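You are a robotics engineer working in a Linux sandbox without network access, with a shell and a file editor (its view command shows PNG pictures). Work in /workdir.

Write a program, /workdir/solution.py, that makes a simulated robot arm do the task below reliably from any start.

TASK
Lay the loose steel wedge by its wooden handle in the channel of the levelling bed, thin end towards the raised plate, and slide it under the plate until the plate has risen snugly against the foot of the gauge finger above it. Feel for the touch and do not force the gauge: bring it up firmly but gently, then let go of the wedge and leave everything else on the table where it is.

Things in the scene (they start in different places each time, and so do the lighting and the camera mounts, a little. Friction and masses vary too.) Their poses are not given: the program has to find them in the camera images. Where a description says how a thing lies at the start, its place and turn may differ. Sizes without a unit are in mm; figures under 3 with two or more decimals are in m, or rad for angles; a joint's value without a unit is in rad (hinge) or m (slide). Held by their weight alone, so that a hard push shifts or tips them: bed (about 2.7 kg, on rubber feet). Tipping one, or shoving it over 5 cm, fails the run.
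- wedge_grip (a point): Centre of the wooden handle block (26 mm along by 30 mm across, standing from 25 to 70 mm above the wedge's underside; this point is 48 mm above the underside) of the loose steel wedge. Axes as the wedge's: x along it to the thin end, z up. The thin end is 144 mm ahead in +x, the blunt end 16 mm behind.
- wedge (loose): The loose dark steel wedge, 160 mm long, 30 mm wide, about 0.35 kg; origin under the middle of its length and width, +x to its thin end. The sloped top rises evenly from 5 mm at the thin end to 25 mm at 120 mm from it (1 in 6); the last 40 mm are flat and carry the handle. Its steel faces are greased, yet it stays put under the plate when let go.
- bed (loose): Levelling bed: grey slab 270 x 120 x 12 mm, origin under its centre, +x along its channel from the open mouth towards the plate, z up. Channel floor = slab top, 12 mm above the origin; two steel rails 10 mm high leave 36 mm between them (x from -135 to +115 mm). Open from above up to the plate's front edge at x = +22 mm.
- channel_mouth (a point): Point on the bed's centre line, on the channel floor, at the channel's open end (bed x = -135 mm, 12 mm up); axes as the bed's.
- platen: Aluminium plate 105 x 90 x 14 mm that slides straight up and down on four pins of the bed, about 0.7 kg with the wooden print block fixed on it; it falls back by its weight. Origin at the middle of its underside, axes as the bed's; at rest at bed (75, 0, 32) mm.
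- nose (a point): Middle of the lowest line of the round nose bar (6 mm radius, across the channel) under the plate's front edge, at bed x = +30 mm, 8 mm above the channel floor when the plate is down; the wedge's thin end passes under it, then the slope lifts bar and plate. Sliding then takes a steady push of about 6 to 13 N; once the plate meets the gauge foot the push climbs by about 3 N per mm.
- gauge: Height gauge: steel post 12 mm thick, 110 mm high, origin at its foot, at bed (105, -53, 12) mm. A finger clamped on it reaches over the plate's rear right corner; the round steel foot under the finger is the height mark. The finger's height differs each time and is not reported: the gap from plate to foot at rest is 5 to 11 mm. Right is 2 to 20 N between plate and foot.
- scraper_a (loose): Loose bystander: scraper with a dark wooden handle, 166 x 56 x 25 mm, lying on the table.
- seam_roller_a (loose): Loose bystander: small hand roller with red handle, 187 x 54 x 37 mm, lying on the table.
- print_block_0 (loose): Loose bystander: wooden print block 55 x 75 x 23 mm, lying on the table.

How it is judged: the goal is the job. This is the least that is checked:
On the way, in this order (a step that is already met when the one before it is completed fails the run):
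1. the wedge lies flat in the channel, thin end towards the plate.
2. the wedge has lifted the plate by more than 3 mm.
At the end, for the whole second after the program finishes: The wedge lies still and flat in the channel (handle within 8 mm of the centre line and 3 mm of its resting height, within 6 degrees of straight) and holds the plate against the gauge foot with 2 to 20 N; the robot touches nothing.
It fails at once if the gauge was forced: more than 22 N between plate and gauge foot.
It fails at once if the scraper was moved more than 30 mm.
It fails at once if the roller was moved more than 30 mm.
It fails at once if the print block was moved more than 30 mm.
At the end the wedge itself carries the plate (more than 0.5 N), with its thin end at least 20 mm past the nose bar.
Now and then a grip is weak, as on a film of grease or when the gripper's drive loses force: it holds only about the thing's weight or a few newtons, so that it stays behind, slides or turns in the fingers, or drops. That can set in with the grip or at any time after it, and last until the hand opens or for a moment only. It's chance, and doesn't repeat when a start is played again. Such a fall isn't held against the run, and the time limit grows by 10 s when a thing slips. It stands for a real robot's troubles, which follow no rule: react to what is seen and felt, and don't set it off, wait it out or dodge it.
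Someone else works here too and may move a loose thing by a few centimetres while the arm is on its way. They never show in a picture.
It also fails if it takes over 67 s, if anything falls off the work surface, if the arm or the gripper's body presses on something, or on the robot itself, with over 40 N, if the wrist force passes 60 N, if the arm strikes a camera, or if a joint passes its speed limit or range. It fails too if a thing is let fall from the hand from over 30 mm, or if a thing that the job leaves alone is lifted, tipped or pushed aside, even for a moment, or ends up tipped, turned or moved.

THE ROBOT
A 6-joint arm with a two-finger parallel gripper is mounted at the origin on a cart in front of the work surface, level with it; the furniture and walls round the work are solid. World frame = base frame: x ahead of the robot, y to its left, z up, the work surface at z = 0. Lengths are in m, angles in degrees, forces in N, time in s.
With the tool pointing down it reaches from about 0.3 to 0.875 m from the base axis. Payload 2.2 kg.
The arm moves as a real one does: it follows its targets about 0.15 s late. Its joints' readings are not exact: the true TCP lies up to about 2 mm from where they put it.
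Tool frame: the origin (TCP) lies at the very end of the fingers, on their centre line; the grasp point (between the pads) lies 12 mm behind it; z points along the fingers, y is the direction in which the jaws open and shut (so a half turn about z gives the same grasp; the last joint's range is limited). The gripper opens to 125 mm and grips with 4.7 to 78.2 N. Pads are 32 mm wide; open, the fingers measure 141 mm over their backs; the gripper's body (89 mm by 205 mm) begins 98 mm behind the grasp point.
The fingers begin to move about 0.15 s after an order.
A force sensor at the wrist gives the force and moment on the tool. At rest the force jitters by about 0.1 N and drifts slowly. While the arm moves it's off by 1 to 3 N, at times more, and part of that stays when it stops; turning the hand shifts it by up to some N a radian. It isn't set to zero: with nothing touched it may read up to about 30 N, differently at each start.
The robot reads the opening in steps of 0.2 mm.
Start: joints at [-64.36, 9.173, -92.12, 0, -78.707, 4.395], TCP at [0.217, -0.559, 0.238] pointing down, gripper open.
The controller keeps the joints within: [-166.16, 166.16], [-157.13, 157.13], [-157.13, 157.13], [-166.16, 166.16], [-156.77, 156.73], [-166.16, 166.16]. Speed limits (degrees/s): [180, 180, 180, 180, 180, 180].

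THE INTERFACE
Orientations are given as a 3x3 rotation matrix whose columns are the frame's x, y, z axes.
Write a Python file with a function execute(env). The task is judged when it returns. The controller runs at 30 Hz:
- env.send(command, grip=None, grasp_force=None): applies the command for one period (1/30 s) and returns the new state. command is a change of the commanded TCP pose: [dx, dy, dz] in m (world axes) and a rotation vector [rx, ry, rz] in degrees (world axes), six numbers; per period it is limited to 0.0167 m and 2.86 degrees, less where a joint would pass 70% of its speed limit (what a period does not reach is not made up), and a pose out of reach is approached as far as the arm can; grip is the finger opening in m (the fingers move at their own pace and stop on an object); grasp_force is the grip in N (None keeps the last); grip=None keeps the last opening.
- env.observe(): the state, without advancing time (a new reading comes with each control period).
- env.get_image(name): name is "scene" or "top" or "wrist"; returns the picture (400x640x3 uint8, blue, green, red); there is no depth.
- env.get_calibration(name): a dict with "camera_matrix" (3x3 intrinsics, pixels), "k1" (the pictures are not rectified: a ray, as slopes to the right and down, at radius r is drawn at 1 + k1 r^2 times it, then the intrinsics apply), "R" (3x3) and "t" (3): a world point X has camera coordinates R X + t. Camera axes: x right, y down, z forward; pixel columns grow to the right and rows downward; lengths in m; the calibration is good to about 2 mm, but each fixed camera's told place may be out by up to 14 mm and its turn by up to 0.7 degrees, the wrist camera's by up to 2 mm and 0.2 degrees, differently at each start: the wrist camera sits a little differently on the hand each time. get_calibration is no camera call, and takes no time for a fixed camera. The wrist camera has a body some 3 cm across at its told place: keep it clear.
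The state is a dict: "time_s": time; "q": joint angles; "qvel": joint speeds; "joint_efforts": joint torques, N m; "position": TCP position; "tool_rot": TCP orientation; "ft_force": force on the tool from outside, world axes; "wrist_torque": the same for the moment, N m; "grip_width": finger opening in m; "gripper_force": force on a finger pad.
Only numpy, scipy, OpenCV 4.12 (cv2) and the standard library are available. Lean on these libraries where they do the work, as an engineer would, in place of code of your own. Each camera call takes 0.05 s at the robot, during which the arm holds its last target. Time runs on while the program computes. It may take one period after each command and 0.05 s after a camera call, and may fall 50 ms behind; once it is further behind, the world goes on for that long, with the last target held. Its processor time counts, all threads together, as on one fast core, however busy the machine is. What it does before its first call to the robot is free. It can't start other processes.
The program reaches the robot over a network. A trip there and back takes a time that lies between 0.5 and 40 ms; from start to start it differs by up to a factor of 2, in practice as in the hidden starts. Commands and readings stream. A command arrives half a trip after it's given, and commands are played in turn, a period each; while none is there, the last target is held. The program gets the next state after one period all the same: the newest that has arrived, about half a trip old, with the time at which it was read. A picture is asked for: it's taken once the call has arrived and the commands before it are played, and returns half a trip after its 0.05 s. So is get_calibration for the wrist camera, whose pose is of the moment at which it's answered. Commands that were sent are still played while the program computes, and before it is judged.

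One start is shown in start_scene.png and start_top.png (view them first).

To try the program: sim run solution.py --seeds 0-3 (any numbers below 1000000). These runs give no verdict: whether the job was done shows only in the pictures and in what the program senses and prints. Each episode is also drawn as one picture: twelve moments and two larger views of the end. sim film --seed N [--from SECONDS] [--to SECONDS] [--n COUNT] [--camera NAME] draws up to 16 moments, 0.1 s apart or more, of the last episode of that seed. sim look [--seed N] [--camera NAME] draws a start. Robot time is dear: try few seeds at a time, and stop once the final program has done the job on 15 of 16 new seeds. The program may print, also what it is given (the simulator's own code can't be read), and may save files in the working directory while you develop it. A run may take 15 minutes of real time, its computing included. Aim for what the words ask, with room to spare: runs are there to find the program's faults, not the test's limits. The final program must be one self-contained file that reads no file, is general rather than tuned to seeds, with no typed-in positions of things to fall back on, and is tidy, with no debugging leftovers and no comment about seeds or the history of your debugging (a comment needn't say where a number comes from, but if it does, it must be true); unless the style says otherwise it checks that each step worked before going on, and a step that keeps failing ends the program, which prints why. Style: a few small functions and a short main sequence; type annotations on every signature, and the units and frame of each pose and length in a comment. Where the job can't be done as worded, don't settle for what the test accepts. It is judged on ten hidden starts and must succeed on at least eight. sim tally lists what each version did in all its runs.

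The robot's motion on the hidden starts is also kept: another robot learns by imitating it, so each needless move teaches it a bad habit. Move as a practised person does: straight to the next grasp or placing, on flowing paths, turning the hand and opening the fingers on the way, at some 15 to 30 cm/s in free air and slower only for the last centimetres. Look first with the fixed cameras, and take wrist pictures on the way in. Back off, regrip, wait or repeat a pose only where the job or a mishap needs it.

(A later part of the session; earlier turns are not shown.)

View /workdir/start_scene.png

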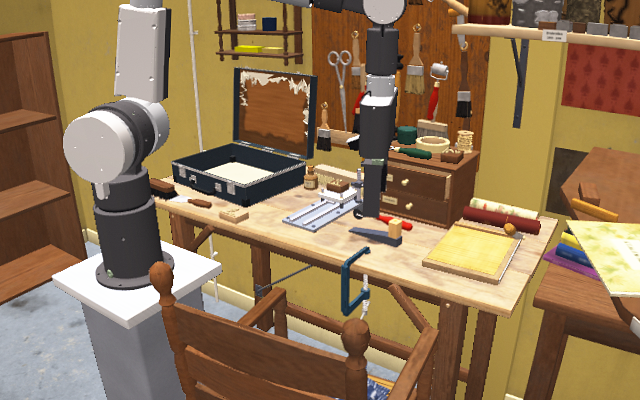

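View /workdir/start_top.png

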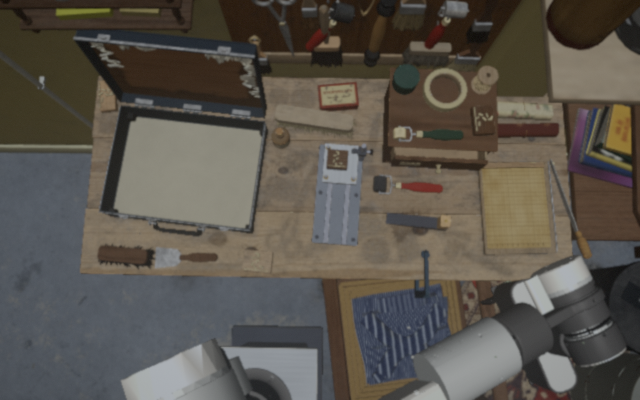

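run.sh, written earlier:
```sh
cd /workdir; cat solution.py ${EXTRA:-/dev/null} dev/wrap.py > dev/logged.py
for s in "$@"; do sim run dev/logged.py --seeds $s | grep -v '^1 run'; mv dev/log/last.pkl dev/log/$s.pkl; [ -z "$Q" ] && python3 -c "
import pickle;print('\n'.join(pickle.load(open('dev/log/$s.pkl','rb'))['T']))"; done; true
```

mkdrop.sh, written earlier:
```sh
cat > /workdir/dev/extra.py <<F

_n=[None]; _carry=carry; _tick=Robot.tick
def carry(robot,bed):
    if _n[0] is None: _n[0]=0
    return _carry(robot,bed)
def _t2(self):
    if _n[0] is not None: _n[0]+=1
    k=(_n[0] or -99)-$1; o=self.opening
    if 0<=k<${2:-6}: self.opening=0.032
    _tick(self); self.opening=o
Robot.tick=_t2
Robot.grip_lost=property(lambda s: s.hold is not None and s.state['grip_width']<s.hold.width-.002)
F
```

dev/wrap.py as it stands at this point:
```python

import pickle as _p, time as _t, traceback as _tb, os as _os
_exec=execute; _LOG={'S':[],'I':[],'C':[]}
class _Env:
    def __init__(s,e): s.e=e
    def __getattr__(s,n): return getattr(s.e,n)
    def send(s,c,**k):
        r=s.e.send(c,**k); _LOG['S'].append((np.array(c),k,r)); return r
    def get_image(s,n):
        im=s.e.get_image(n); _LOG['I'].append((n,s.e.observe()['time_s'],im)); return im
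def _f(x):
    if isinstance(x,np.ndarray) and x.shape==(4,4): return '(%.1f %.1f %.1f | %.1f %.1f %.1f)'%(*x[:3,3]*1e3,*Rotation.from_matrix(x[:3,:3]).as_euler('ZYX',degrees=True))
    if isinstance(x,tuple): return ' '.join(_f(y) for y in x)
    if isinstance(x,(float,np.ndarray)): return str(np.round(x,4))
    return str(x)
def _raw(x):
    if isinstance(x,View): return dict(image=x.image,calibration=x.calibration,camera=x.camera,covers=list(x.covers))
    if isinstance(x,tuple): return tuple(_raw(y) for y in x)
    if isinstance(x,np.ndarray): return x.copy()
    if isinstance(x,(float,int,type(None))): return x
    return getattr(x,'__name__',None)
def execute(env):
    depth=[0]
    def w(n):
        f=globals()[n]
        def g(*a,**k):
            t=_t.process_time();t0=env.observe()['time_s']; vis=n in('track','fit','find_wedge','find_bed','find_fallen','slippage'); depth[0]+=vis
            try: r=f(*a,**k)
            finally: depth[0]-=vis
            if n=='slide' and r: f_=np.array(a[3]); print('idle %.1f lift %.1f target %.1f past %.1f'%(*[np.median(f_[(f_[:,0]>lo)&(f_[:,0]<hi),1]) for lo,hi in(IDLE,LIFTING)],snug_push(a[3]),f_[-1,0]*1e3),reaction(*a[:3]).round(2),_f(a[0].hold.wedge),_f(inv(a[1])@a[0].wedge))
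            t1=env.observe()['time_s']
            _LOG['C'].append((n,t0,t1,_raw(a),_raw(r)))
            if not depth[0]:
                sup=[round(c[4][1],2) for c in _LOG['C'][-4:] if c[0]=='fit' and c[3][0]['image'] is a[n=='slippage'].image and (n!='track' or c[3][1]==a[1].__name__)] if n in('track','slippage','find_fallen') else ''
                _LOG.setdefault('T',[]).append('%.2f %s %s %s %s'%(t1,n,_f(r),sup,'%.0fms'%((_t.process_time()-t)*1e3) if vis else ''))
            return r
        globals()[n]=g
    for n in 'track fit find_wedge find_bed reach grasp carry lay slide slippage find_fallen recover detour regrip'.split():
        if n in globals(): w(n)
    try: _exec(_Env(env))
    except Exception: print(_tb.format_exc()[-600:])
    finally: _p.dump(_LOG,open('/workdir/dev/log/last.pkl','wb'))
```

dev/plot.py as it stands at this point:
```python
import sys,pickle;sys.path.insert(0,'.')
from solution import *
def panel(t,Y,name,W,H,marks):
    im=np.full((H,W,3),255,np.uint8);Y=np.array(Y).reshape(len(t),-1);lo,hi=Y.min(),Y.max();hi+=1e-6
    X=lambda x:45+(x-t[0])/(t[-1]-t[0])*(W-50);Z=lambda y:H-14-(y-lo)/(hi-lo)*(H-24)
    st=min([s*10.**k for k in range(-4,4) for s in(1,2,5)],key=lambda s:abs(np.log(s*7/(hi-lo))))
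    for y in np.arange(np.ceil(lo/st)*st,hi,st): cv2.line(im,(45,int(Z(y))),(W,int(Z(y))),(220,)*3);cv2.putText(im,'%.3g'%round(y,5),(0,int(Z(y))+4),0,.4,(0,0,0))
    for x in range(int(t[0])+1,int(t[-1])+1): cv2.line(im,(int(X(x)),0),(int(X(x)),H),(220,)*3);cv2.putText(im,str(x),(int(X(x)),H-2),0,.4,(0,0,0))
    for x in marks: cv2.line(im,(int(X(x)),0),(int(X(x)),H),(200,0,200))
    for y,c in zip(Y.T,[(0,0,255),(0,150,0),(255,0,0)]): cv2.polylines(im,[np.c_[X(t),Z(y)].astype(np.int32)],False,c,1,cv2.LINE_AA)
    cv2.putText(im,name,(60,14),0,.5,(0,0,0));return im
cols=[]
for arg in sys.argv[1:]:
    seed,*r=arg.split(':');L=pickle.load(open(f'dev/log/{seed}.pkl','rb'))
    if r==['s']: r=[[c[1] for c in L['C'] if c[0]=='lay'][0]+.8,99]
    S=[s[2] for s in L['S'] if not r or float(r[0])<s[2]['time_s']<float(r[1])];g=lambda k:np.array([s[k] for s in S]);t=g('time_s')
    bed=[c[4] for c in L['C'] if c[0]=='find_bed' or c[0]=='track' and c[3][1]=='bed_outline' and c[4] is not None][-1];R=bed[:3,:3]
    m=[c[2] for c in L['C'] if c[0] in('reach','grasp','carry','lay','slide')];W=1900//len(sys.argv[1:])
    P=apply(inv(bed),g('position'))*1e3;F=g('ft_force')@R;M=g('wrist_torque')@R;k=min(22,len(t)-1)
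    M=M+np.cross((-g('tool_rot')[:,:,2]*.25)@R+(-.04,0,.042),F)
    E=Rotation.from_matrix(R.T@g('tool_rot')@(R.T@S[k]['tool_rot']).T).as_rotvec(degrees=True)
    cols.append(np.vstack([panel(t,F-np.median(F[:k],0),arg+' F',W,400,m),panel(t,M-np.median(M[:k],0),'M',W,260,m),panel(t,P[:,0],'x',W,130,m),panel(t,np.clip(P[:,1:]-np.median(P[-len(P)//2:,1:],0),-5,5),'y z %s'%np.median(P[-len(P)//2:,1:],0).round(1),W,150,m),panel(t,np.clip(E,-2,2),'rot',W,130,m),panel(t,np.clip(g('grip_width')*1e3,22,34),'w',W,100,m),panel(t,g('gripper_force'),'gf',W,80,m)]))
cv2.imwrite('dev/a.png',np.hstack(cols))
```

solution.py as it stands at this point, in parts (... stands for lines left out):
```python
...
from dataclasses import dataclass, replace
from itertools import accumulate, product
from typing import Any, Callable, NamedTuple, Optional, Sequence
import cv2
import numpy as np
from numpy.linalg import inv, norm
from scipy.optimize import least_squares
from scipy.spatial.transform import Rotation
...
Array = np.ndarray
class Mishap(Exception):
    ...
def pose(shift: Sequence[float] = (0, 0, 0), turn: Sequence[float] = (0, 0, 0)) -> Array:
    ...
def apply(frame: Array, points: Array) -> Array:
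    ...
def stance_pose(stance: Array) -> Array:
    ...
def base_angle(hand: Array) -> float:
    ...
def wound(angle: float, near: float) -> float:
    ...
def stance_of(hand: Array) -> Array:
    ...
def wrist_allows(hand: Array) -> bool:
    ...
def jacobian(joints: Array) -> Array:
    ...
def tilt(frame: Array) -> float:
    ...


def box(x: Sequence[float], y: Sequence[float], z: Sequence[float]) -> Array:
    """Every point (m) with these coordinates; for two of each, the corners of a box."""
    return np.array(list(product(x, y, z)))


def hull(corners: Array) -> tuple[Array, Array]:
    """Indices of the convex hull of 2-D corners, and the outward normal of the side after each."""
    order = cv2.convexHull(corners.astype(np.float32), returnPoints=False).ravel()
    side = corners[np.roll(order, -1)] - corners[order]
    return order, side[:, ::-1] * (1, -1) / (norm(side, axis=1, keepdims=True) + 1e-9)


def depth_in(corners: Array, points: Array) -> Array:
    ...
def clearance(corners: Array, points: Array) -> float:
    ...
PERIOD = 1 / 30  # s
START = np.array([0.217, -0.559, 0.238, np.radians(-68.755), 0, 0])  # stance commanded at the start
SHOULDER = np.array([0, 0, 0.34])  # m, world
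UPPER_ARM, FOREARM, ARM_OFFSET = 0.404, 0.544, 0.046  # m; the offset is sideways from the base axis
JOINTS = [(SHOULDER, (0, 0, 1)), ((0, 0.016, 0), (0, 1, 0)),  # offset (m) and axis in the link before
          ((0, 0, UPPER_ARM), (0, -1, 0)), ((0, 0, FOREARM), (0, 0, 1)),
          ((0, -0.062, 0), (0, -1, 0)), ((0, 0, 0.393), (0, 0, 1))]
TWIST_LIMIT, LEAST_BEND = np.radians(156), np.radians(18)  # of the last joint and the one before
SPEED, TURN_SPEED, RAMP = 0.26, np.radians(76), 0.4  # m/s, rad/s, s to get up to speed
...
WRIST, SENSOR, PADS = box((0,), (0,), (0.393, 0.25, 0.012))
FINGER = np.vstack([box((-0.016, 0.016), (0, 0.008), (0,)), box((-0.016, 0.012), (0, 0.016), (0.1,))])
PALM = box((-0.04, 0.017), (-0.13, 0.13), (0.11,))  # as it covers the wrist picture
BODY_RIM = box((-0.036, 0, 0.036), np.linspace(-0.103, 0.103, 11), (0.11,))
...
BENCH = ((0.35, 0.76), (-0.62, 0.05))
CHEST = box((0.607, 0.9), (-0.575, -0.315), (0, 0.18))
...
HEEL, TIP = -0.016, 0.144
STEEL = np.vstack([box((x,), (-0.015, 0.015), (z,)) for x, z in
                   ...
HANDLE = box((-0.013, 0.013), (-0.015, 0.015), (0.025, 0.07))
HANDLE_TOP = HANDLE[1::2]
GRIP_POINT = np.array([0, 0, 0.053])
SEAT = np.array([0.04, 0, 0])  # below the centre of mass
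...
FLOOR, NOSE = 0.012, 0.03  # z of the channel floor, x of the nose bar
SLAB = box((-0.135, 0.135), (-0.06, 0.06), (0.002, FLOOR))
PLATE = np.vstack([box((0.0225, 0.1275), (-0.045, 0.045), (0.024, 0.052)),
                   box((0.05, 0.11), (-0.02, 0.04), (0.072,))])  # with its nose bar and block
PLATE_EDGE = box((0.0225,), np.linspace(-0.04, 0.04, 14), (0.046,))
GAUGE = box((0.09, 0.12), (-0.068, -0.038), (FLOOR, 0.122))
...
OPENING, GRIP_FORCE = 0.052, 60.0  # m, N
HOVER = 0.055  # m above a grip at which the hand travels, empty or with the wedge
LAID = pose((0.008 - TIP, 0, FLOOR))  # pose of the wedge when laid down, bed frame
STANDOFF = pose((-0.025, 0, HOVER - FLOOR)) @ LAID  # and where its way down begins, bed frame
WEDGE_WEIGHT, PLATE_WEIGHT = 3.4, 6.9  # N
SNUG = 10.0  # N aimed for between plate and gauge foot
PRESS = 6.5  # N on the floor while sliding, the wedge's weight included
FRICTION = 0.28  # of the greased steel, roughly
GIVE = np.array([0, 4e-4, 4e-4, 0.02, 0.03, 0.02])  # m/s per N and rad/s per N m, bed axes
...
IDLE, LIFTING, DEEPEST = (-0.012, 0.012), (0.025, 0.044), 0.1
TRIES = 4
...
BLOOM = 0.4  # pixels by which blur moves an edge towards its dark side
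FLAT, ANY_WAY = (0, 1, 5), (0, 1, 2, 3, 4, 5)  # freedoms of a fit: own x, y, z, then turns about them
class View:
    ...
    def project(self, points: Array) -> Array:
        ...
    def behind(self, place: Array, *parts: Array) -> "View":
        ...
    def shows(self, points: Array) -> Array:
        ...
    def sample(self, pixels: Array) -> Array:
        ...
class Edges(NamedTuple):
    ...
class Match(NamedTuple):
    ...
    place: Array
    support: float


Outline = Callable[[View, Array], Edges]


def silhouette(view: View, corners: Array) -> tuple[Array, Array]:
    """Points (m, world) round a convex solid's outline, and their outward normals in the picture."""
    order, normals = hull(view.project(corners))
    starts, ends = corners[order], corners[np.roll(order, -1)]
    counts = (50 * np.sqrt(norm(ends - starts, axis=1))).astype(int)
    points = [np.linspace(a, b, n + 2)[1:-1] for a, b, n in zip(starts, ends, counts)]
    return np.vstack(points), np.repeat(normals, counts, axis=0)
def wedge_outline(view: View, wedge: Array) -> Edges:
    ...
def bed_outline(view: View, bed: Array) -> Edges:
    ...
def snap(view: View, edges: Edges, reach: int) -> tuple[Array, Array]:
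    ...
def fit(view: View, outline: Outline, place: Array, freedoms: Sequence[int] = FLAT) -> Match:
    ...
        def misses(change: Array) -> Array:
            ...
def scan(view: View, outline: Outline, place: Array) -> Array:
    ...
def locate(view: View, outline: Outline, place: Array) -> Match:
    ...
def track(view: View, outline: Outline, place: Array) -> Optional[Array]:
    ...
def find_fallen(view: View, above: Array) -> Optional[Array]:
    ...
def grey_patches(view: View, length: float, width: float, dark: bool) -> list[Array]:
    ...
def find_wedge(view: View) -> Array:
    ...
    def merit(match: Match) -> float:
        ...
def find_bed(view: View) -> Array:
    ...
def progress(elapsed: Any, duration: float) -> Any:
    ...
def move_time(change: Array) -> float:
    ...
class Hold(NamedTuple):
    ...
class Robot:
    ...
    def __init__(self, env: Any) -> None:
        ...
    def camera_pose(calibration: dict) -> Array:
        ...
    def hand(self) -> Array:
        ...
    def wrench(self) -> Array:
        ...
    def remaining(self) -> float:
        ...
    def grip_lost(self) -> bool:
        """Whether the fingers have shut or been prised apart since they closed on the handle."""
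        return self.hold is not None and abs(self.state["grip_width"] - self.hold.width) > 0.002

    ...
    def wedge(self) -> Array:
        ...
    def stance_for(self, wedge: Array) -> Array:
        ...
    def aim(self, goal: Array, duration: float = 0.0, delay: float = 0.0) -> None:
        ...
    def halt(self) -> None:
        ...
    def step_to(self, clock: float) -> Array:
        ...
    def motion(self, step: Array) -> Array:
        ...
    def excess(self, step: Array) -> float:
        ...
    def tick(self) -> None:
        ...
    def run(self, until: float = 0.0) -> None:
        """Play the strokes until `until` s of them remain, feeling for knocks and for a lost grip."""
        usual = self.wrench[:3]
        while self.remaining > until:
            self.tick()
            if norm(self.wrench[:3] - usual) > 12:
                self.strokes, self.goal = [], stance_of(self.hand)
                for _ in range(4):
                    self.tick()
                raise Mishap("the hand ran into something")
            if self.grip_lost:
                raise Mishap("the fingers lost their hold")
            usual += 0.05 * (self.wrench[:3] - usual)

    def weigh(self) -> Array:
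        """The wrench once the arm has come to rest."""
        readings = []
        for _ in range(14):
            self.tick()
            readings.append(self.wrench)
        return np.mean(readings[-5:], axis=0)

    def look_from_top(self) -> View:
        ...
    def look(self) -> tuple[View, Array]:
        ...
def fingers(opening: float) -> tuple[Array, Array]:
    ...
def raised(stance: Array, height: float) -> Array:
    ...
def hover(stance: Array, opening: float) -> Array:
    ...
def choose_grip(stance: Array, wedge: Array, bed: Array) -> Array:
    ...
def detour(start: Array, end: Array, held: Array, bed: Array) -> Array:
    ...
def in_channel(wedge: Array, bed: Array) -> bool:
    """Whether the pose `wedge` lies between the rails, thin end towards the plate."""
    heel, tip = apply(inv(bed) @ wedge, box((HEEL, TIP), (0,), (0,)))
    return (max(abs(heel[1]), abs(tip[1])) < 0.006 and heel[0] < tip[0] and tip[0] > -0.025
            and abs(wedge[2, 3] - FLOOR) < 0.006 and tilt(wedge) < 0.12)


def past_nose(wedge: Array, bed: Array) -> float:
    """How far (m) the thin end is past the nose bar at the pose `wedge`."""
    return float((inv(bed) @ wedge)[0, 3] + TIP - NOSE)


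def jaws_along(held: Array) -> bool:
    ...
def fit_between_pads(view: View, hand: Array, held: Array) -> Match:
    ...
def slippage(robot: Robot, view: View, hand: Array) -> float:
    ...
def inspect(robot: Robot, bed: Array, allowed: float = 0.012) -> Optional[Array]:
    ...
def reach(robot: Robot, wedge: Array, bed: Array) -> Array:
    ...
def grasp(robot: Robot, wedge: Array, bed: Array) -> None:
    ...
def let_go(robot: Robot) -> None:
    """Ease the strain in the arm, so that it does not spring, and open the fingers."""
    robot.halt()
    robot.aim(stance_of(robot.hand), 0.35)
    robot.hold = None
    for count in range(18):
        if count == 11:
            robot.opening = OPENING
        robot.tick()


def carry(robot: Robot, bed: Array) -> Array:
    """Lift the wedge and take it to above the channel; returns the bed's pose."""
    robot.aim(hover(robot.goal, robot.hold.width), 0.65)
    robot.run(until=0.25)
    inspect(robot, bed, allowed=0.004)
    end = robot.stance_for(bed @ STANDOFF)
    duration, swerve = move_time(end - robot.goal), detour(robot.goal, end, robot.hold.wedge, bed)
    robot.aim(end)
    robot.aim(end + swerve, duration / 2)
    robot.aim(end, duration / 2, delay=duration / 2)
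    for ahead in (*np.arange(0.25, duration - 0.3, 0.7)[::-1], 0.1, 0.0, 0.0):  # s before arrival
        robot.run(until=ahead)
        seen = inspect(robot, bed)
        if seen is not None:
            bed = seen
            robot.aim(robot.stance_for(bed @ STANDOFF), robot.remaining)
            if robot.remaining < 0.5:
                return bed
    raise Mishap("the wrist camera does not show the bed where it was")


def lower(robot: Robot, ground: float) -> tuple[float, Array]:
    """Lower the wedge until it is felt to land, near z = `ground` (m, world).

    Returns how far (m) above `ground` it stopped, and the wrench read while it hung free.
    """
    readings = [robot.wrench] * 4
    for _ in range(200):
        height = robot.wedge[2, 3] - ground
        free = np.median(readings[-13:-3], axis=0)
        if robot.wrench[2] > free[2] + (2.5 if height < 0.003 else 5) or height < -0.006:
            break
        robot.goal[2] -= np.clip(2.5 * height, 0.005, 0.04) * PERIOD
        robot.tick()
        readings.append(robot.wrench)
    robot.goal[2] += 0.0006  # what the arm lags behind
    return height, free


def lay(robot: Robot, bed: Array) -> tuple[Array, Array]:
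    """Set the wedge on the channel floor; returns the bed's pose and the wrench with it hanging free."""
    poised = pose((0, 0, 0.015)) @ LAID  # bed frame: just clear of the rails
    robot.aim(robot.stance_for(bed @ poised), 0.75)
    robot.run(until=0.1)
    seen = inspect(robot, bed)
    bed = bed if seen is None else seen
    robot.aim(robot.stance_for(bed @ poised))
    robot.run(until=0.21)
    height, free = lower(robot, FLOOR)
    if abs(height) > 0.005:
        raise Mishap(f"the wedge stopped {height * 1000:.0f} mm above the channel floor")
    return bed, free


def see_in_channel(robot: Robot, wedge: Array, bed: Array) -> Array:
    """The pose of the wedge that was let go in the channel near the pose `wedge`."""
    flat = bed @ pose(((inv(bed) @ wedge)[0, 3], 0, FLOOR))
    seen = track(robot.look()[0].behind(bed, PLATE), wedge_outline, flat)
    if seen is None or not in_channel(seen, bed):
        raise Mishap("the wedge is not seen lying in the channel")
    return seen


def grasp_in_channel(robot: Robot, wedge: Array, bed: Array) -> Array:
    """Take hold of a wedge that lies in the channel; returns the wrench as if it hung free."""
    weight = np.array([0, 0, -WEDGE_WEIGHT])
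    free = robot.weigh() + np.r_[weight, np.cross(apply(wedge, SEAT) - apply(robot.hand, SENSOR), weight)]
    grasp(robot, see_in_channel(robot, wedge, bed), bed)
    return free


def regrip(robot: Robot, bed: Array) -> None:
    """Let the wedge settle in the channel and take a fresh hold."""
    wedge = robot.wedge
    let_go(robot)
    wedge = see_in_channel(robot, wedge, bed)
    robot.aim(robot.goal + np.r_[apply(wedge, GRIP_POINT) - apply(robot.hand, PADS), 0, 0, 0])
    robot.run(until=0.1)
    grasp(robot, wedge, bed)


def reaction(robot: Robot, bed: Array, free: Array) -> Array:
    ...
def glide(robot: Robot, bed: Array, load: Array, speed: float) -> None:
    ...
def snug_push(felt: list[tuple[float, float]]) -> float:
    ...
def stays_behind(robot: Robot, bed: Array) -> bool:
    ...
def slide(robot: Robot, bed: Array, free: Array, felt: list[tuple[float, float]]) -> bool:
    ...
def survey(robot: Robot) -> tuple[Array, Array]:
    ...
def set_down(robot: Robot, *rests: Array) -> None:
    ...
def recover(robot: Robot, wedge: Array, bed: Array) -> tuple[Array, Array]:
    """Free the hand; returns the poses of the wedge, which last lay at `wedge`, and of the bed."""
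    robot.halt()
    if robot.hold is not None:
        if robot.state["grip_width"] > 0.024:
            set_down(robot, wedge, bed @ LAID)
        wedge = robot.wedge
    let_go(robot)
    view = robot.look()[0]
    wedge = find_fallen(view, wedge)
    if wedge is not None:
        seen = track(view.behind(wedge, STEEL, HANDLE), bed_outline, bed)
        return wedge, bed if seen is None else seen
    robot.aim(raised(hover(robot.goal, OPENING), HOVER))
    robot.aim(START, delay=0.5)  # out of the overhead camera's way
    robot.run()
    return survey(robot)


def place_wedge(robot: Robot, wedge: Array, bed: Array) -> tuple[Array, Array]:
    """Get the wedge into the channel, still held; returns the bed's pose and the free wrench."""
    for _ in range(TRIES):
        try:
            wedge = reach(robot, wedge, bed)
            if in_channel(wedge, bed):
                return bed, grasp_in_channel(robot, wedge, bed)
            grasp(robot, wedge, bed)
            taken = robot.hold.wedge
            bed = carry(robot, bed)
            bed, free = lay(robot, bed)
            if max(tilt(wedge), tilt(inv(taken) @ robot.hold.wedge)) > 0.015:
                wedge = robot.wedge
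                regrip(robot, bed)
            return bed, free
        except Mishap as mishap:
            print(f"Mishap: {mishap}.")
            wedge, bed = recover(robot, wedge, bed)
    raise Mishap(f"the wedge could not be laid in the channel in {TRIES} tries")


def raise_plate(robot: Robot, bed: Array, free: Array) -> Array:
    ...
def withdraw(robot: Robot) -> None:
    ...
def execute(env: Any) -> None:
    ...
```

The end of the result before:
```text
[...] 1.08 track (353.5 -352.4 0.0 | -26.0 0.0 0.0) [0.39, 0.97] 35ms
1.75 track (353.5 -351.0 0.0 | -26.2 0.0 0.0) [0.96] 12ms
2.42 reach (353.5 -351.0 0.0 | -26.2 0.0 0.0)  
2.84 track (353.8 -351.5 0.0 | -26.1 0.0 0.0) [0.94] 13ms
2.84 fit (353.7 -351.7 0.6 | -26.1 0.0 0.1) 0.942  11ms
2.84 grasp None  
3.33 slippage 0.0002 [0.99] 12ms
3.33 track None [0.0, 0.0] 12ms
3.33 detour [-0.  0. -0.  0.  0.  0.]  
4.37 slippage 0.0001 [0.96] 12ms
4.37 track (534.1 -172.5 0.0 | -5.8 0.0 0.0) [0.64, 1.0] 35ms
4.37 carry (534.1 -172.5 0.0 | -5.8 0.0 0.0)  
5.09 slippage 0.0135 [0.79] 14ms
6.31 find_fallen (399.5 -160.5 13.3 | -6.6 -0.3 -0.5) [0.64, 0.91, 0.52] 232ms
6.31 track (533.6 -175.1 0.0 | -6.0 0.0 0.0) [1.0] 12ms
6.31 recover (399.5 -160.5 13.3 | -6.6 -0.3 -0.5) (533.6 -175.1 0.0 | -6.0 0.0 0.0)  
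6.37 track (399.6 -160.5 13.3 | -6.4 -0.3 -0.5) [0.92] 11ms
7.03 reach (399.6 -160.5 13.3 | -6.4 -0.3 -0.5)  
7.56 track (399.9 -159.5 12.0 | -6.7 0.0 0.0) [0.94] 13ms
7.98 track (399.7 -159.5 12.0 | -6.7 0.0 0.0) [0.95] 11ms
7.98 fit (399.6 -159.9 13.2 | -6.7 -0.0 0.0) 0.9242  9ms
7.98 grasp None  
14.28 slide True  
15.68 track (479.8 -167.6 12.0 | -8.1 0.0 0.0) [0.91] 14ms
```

```bash
cd /workdir; sim film --seed 7 --from 4.5 --to 7.5 --n 16 --camera wrist; python3 dev/plot.py 7:4:16
```

View /workdir/dev/a.png

```text
picture: /workdir/pics/part_0_7.png
```

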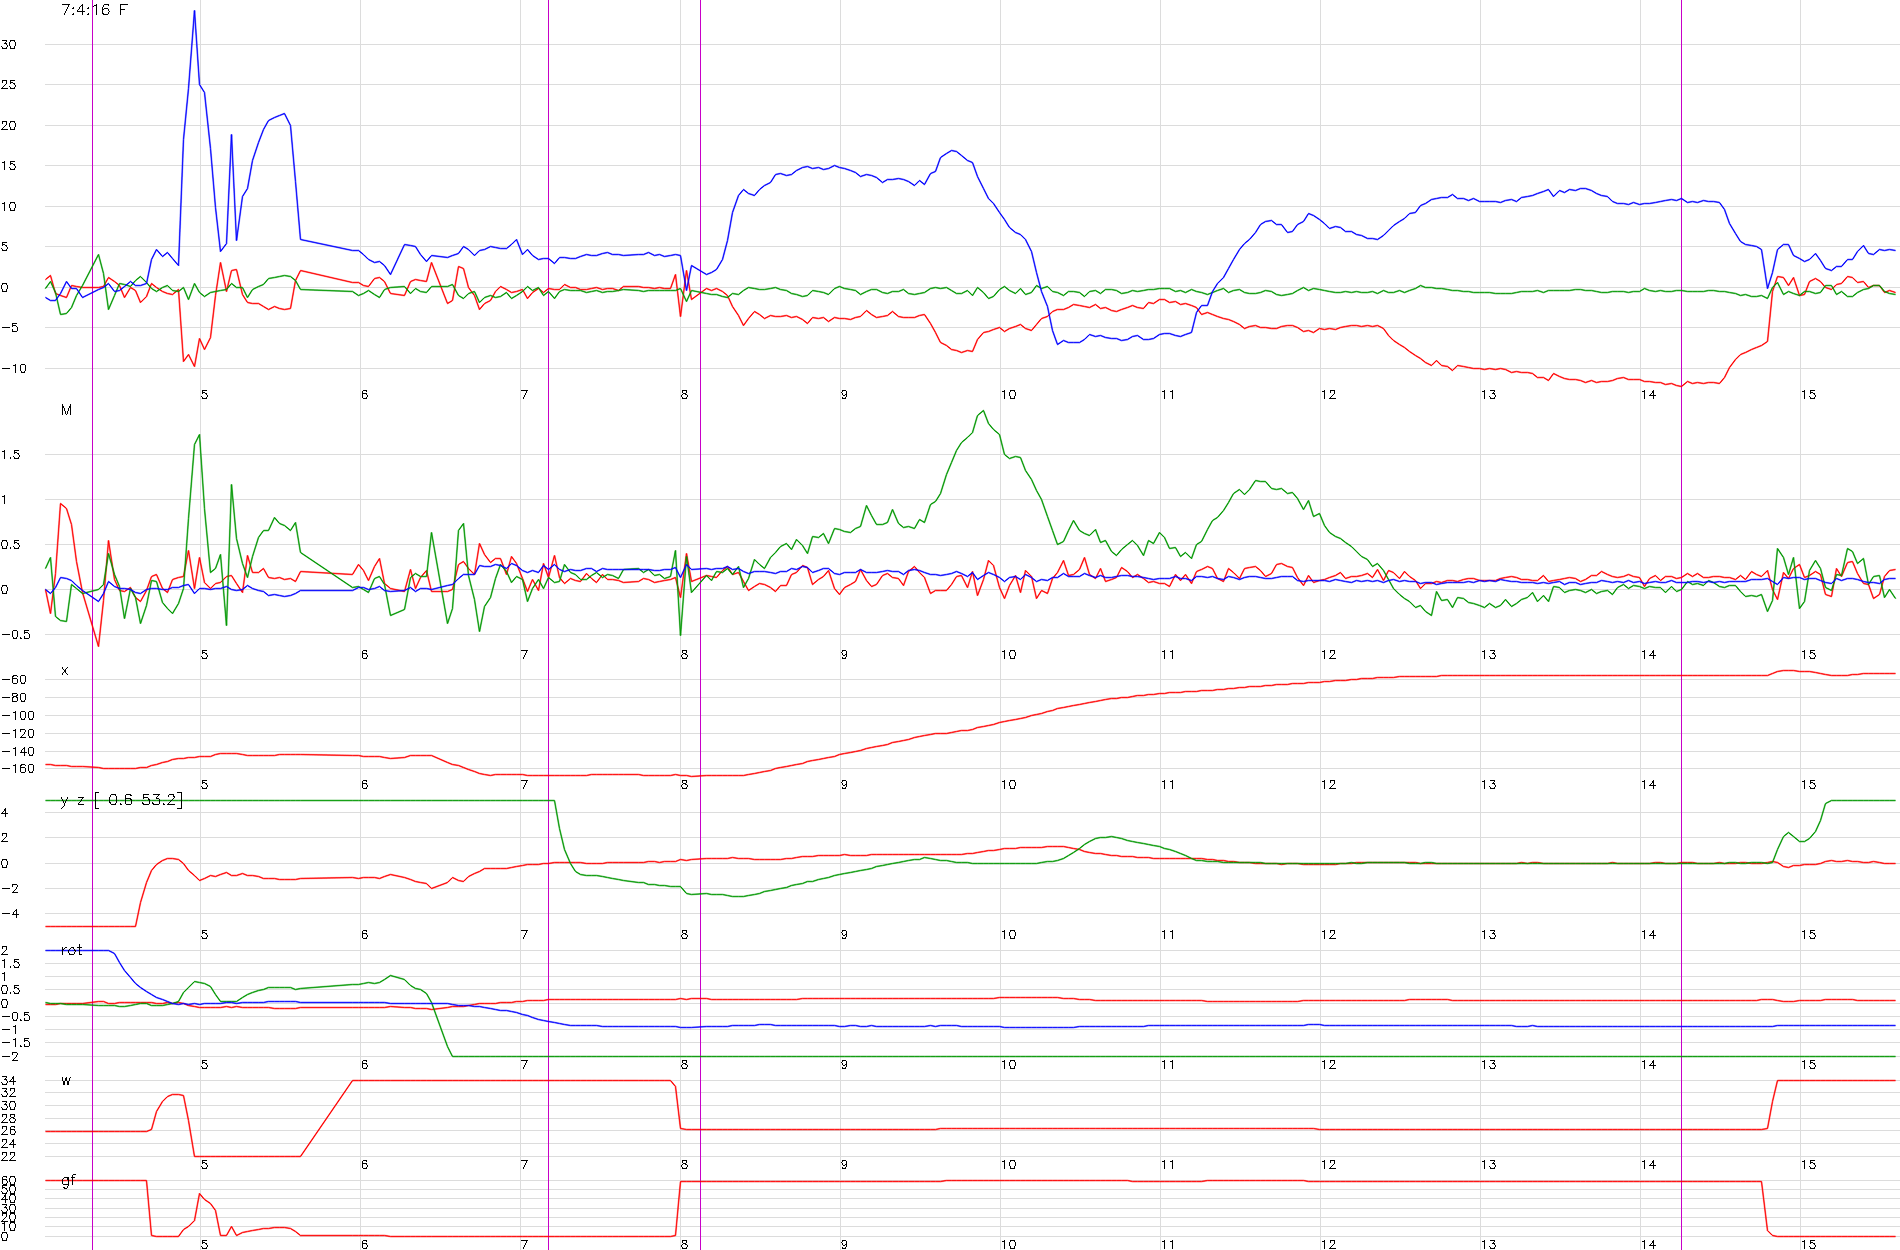

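```bash
cd /workdir; python3 - <<'E'
s=open('solution.py').read()
def rep(a,b):
    global s
    assert s.count(a)==1,(a,s.count(a)); s=s.replace(a,b)
def between(a,b,new):
    global s
    i=s.index(a);j=s.index(b,i) if b else len(s); s=s[:i]+new+s[j:]
between('        """Whether the fingers have shut','    @property\n    def wedge','''        """Whether the fingers have gone slack, shut or been prised apart since they took hold."""
        return self.hold is not None and (abs(self.state["grip_width"] - self.hold.width) > 0.002
                                          or self.state["gripper_force"] < 1)

''')
between("            if norm(self.wrench[:3] - usual) > 12","            if self.grip_lost",'''            knock = self.wrench[:3] - usual
            if norm(knock) > 12:
                self.strokes = []
                self.goal = stance_of(pose(0.005 * knock / norm(knock)) @ self.hand)
                for _ in range(6):
                    self.tick()
                raise Mishap("the hand ran into something")
''')
rep("usual += 0.05 * (self.wrench[:3] - usual)","usual += 0.05 * knock")
between("    robot.hold = None\n    for count","def carry",'''    robot.hold = None
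    while robot.remaining > 0:
        robot.tick()
    robot.opening = OPENING
    for _ in range(45):
        robot.tick()
        if robot.state["grip_width"] > 0.036:
            return
    raise Mishap("the fingers do not open")


''')
rep("    robot.goal[2] += 0.0006  # what the arm lags behind\n","    robot.goal[2] += 0.12 * speed  # what the arm lags behind\n")
rep('''        free = np.median(readings[-13''','''        speed = np.clip(2.5 * height, 0.005, 0.04)
        free = np.median(readings[-13''')
rep("-= np.clip(2.5 * height, 0.005, 0.04) * PERIOD","-= speed * PERIOD")
rep('''-> tuple[Array, Array]:
    """Set the wedge on the channel floor; returns the bed's pose and the wrench with it hanging free."""''','''-> Array:
    """Bring the wedge down to just above the rails and line it up; returns the bed's pose."""''')
rep("def lay(","def line_up(");rep("# bed frame: just clear of the rails","# bed frame")
between("    height, free = lower(robot, FLOOR)","def see_in_channel","    return bed\n\n\n")
between("            bed = carry(robot, bed)","            return bed, free\n        except",'''            bed = carry(robot, bed)
            bed = line_up(robot, bed)
            height, free = lower(robot, FLOOR)
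            if abs(height) > 0.005 or max(tilt(wedge), tilt(inv(taken) @ robot.hold.wedge)) > 0.015:
                wedge = robot.wedge
                let_go(robot)
                raise Mishap("the wedge may not lie flat on the channel floor")
''')
rep('''            set_down(robot, wedge, bed @ LAID)
        wedge = robot.wedge
    let_go(robot)
''','''            set_down(robot, wedge, bed @ LAID)
        wedge, robot.hold = robot.wedge, None
    if 0.024 < robot.state["grip_width"] < 0.036:
        let_go(robot)
    else:
        robot.opening = OPENING
        robot.goal = raised(stance_of(robot.hand), 0.003)
        robot.aim(raised(robot.goal, 0.02))
    robot.settle()
''')
rep("def weigh(","def settle(");rep("robot.weigh()","robot.settle()");rep('"""The wrench once the arm has come to rest."""','"""Wait for the arm to come to rest; returns the wrench then."""')
rep('''        return wedge, bed if seen is None else seen
''','''        bed = bed if seen is None else seen
        return flat_in_channel(wedge, bed) if in_channel(wedge, bed) else wedge, bed
''')
rep("tilt(wedge) < 0.12)","tilt(wedge) < 0.06)")
rep('''    flat = bed @ pose(((inv(bed) @ wedge)[0, 3], 0, FLOOR))
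''','');rep("wedge_outline, flat)","wedge_outline, flat_in_channel(wedge, bed))")
rep("def past_nose",'''def flat_in_channel(wedge: Array, bed: Array) -> Array:
    """The pose on the channel's floor and centre line that is nearest to the pose `wedge`."""
    return bed @ pose(((inv(bed) @ wedge)[0, 3], 0, FLOOR))


def past_nose''')
rep("TRIES = 4","TRIES = 5")
rep("    let_go(robot)\n    wedge = see_in","    let_go(robot)\n    robot.settle()\n    wedge = see_in")
open('solution.py','w').write(s)
E
sed -i 's/carry lay slide/carry lower slide/' dev/wrap.py; sed -i "s/=='lay'\]\[0\]+.8/=='lower'][0]/; s/'lay'/'lower'/" dev/plot.py
for a in "14 30" "23 36" "25 45" "44 35"; do set -- $a; bash dev/mkdrop.sh $2 4; EXTRA=dev/extra.py bash dev/run.sh $1 | grep -v -e ' fit ' -e detour -e 'None \[0.0, 0.0'; done
```

```text
seed 14: ran (18.12 s, 0.33 s of it while the program computed)
  peaks (forces smoothed over 0.04 s; joint_speed as a share of its limit): {'wrist_N': 14.42, 'joint_speed': 0.31}
  printed:
    Mishap: the fingers lost their hold.
    idle 1.2 lift 5.6 target 11.9 past 55.7 [-12.95  -0.47   8.54   0.02  -0.18   0.04] (-0.3 -1.0 -42.3 | -89.7 0.0 -0.0) (-58.3 0.3 12.3 | 0.1 0.1 -0.1)
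    Done: the plate is snug, with the thin end 55 mm past the nose bar.
seed 14 drawn, picture: /workdir/pics/film_27_14.png
0.11 find_wedge (475.2 -365.6 0.0 | -77.9 0.0 0.0)  87ms
0.17 find_bed (573.9 -133.4 0.0 | -2.0 0.0 0.0)  88ms
0.23 track (473.0 -377.7 0.0 | -77.6 0.0 0.0) [1.0] 14ms
1.23 track (473.0 -376.7 0.0 | -77.3 0.0 0.0) [0.99] 12ms
1.88 track (471.0 -380.5 0.0 | -77.3 0.0 0.0) [0.89] 16ms
2.55 reach (471.0 -380.5 0.0 | -77.3 0.0 0.0)  
2.98 track (471.7 -382.2 0.0 | -77.3 0.0 0.0) [0.99] 13ms
2.98 grasp None  
3.48 slippage 0.0003 [0.99] 13ms
3.48 track (573.8 -148.2 0.0 | -2.7 0.0 0.0) [0.54, 0.84] 37ms
4.00 slippage 0.0003 [1.0] 11ms
4.00 track (574.1 -149.8 0.0 | -2.5 0.0 0.0) [0.56, 0.88] 36ms
5.12 find_fallen (447.4 -258.4 0.0 | -49.3 0.0 0.0) [0.95, 0.58, 0.66] 229ms
5.17 track (575.1 -151.5 0.0 | -2.7 0.0 0.0) [0.44, 0.95] 40ms
5.17 recover (447.4 -258.4 0.0 | -49.3 0.0 0.0) (575.1 -151.5 0.0 | -2.7 0.0 0.0)  
5.23 track (447.6 -258.7 0.0 | -49.3 0.0 0.0) [0.93] 13ms
5.28 track (447.4 -258.6 0.0 | -49.3 0.0 0.0) [0.94] 12ms
5.72 track (447.4 -258.5 0.0 | -49.8 0.0 0.0) [0.98] 13ms
6.38 reach (447.4 -258.5 0.0 | -49.8 0.0 0.0)  
6.81 track (448.9 -259.8 0.0 | -49.5 0.0 0.0) [0.99] 12ms
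6.81 grasp None  
7.30 slippage 0.0001 [0.99] 14ms
7.30 track (574.6 -151.1 0.0 | -2.7 0.0 0.0) [0.92] 11ms
8.13 slippage 0.0002 [0.97] 10ms
8.13 track (575.4 -148.6 0.0 | -2.1 0.0 0.0) [0.98] 12ms
8.13 carry (575.4 -148.6 0.0 | -2.1 0.0 0.0)  
8.86 slippage 0.0002 [1.0] 11ms
8.86 track (577.0 -151.3 0.0 | -2.7 0.0 0.0) [0.97] 11ms
9.69 lower 0.0002 [ 5.1526  4.6387 -6.0404  0.0241  0.1718 -0.0612]  
15.43 slide True  
16.82 track (517.7 -148.3 12.0 | -2.3 0.0 0.0) [0.92] 12ms
seed 23: stopped at 12.91 s: the force at the wrist passed 60 N (12.91 s, 0.65 s of it while the program computed)
  peaks (forces smoothed over 0.04 s; joint_speed as a share of its limit): {'wrist_N': 61.87, 'joint_speed': 0.55}; upsets: ['wedge was moved 27 mm at 1.0 s']
  printed:
    Mishap: the fingers lost their hold.
    Mishap: the wrist camera does not show the wedge where it was.
seed 23 drawn, picture: /workdir/pics/film_28_23.png
0.12 find_wedge (428.3 -258.9 0.0 | -96.3 0.0 0.0)  84ms
0.17 find_bed (570.1 -169.9 0.0 | -10.1 0.0 0.0)  84ms
0.23 track (426.0 -248.1 0.0 | -94.1 0.0 0.0) [1.0] 14ms
1.45 track (447.6 -231.8 0.0 | -94.6 0.0 0.0) [0.22, 0.93] 39ms
2.11 track (446.2 -233.6 0.0 | -94.2 0.0 0.0) [0.9] 12ms
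2.77 reach (446.2 -233.6 0.0 | -94.2 0.0 0.0)  
3.21 track (446.1 -235.6 0.0 | -94.2 0.0 0.0) [0.99] 12ms
3.21 grasp None  
3.71 slippage 0.0008 [1.0] 12ms
3.71 track (569.7 -159.2 0.0 | -9.9 0.0 0.0) [0.28, 0.81] 35ms
4.34 slippage 0.0005 [0.99] 12ms
4.34 track (568.1 -158.7 0.0 | -9.3 0.0 0.0) [0.95] 13ms
5.58 find_fallen (422.9 -187.7 81.6 | -41.5 2.2 62.3) [0.49, 0.33, 0.8] 253ms
5.63 track (570.2 -161.8 0.0 | -9.8 0.0 0.0) [0.96] 14ms
5.63 recover (422.9 -187.7 81.6 | -41.5 2.2 62.3) (570.2 -161.8 0.0 | -9.8 0.0 0.0)  
5.69 track (422.4 -189.8 78.0 | -39.0 -2.6 62.3) [0.83, 0.76] 37ms
6.25 track None [0.61, 0.61] 39ms
6.92 track None [0.26, 0.35] 40ms
7.08 track None [0.19, 0.44] 41ms
7.24 track None [0.31, 0.22] 40ms
7.30 track None [0.23, 0.23] 40ms
8.03 find_fallen None [0.54, 0.42, 0.41] 232ms
10.78 find_wedge (714.7 -420.2 0.0 | -86.3 0.0 0.0)  87ms
10.83 find_bed (570.1 -169.9 0.0 | -10.1 0.0 0.0)  85ms
10.83 recover (714.7 -420.2 0.0 | -86.3 0.0 0.0) (570.1 -169.9 0.0 | -10.1 0.0 0.0)  
10.89 track None [0.0, 0.59] 23ms
12.55 track None [0.18, 0.35] 41ms
seed 25: ran (21.42 s, 0.51 s of it while the program computed)
  peaks (forces smoothed over 0.04 s; joint_speed as a share of its limit): {'wrist_N': 16.15, 'joint_speed': 0.54}
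  printed:
    Mishap: the fingers lost their hold.
    Mishap: the wedge slipped in the fingers.
    idle 1.4 lift 6.5 target 13.9 past 64.6 [-1.434e+01 -1.800e-01  7.760e+00 -1.000e-02 -7.000e-02 -3.000e-02] (-0.3 1.6 -42.3 | 90.0 0.1 0.0) (-49.4 -0.3 12.5 | -0.2 -0.1 0.1)
    Done: the plate is snug, with the thin end 64 mm past the nose bar.
seed 25 drawn, picture: /workdir/pics/film_29_25.png
0.11 find_wedge (418.9 -476.9 0.0 | 78.5 0.0 0.0)  61ms
0.16 find_bed (545.8 -146.7 0.0 | -10.4 0.0 0.0)  84ms
0.22 track (430.8 -472.1 0.0 | 77.7 0.0 0.0) [1.0] 14ms
0.94 track (430.2 -472.1 0.0 | 77.6 0.0 0.0) [0.99] 13ms
1.60 track (427.0 -472.8 0.0 | 76.9 0.0 0.0) [0.84, 0.84] 41ms
2.32 reach (427.0 -472.8 0.0 | 76.9 0.0 0.0)  
2.75 track (427.3 -472.0 0.0 | 76.8 0.0 0.0) [0.95] 12ms
2.75 grasp None  
3.24 slippage 0.0002 [0.97] 11ms
4.13 slippage 0.0001 [0.99] 12ms
4.13 track (560.0 -140.5 0.0 | -10.4 0.0 0.0) [0.69, 0.94] 36ms
5.43 find_fallen (381.7 -207.4 0.0 | -4.5 0.0 0.0) [0.99, 0.98, 0.78] 235ms
5.43 track (561.7 -141.2 0.0 | -10.6 0.0 0.0) [0.48, 0.92] 41ms
5.43 recover (381.7 -207.4 0.0 | -4.5 0.0 0.0) (561.7 -141.2 0.0 | -10.6 0.0 0.0)  
5.49 track (382.1 -207.5 0.0 | -4.6 0.0 0.0) [1.0] 12ms
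5.55 track (381.7 -207.4 0.0 | -4.5 0.0 0.0) [1.0] 11ms
5.97 track (381.9 -207.4 0.0 | -4.6 0.0 0.0) [0.99] 10ms
6.64 reach (381.9 -207.4 0.0 | -4.6 0.0 0.0)  
7.07 track (384.4 -207.7 0.0 | -4.6 0.0 0.0) [0.99] 13ms
7.07 grasp None  
7.56 slippage 0.0214 [0.99] 14ms
8.27 find_fallen (385.0 -205.9 0.0 | -4.8 0.0 0.0) [1.0, 1.0, 0.66] 203ms
8.27 track (561.9 -138.6 0.0 | -8.6 0.0 0.0) [0.92] 11ms
8.27 recover (385.0 -205.9 0.0 | -4.8 0.0 0.0) (561.9 -138.6 0.0 | -8.6 0.0 0.0)  
8.32 track (385.0 -205.8 0.0 | -4.7 0.0 0.0) [1.0] 10ms
8.99 reach (385.0 -205.8 0.0 | -4.7 0.0 0.0)  
9.42 track (387.6 -206.1 0.0 | -4.7 0.0 0.0) [0.99] 12ms
9.42 grasp None  
9.88 slippage 0.0001 [0.9] 12ms
10.47 slippage 0.0001 [0.97] 10ms
10.47 track (563.0 -141.5 0.0 | -10.3 0.0 0.0) [0.87, 0.87] 35ms
10.47 carry (563.0 -141.5 0.0 | -10.3 0.0 0.0)  
11.19 slippage 0.0002 [0.99] 14ms
11.19 track (563.2 -141.3 0.0 | -10.2 0.0 0.0) [0.94] 13ms
11.93 lower 0.0004 [ 0.4278 -5.5244 -2.9311  0.2119  0.1909  0.0762]  
18.76 slide True  
20.12 track (514.1 -132.6 12.0 | -11.2 0.0 0.0) [1.0] 11ms
seed 44: ran (15.17 s, 0.36 s of it while the program computed)
  peaks (forces smoothed over 0.04 s; joint_speed as a share of its limit): {'wrist_N': 16.76, 'joint_speed': 0.28}
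  printed:
    Mishap: the fingers lost their hold.
    idle 1.6 lift 7.0 target 14.7 past 58.4 [-15.43  -1.93   8.13   0.06  -0.2   -0.08] (-0.1 1.8 -41.6 | 90.5 -0.0 -0.0) (-55.6 2.5 12.2 | -1.1 -0.0 0.0)
    Done: the plate is snug, with the thin end 57 mm past the nose bar.
seed 44 drawn, picture: /workdir/pics/film_30_44.png
0.11 find_wedge (377.8 -349.2 0.0 | -7.2 0.0 0.0)  83ms
0.17 find_bed (508.6 -203.1 0.0 | 11.9 0.0 0.0)  83ms
0.22 track (368.2 -349.0 0.0 | -8.5 0.0 0.0) [1.0] 12ms
1.04 track (370.6 -348.0 0.0 | -8.9 0.0 0.0) [1.0] 13ms
1.69 track (370.9 -348.4 0.0 | -8.7 0.0 0.0) [1.0] 11ms
2.36 reach (370.9 -348.4 0.0 | -8.7 0.0 0.0)  
2.78 track (373.0 -350.2 0.0 | -8.9 0.0 0.0) [0.99] 14ms
2.78 grasp None  
3.27 slippage 0.0 [0.97] 11ms
3.92 slippage 0.0002 [0.97] 12ms
4.14 slippage 0.0004 [0.97] 11ms
4.14 track (500.1 -203.8 0.0 | 12.0 0.0 0.0) [1.0] 13ms
4.14 carry (500.1 -203.8 0.0 | 12.0 0.0 0.0)  
5.16 find_fallen (351.2 -235.0 14.0 | 10.7 -0.2 -0.2) [0.9, 0.73, 0.58] 216ms
5.16 track (500.0 -205.6 0.0 | 11.8 0.0 0.0) [0.98] 12ms
5.16 recover (351.5 -236.5 12.0 | 11.8 0.0 0.0) (500.0 -205.6 0.0 | 11.8 0.0 0.0)  
5.21 track (351.3 -234.4 12.0 | 10.3 0.0 0.0) [0.88] 12ms
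5.26 track (351.3 -234.4 12.0 | 10.2 0.0 0.0) [0.88, 0.88] 33ms
5.42 track (351.3 -234.4 12.0 | 10.2 0.0 0.0) [0.87, 0.87] 34ms
6.08 reach (351.3 -234.4 12.0 | 10.2 0.0 0.0)  
6.60 track (351.5 -234.3 12.0 | 10.6 0.0 0.0) [0.87, 0.87] 35ms
7.03 track (353.4 -234.2 12.0 | 10.7 0.0 0.0) [0.87, 0.87] 34ms
7.03 grasp None  
12.43 slide True  
13.81 track (443.8 -214.6 12.0 | 9.4 0.0 0.0) [0.88, 0.91] 37ms
```

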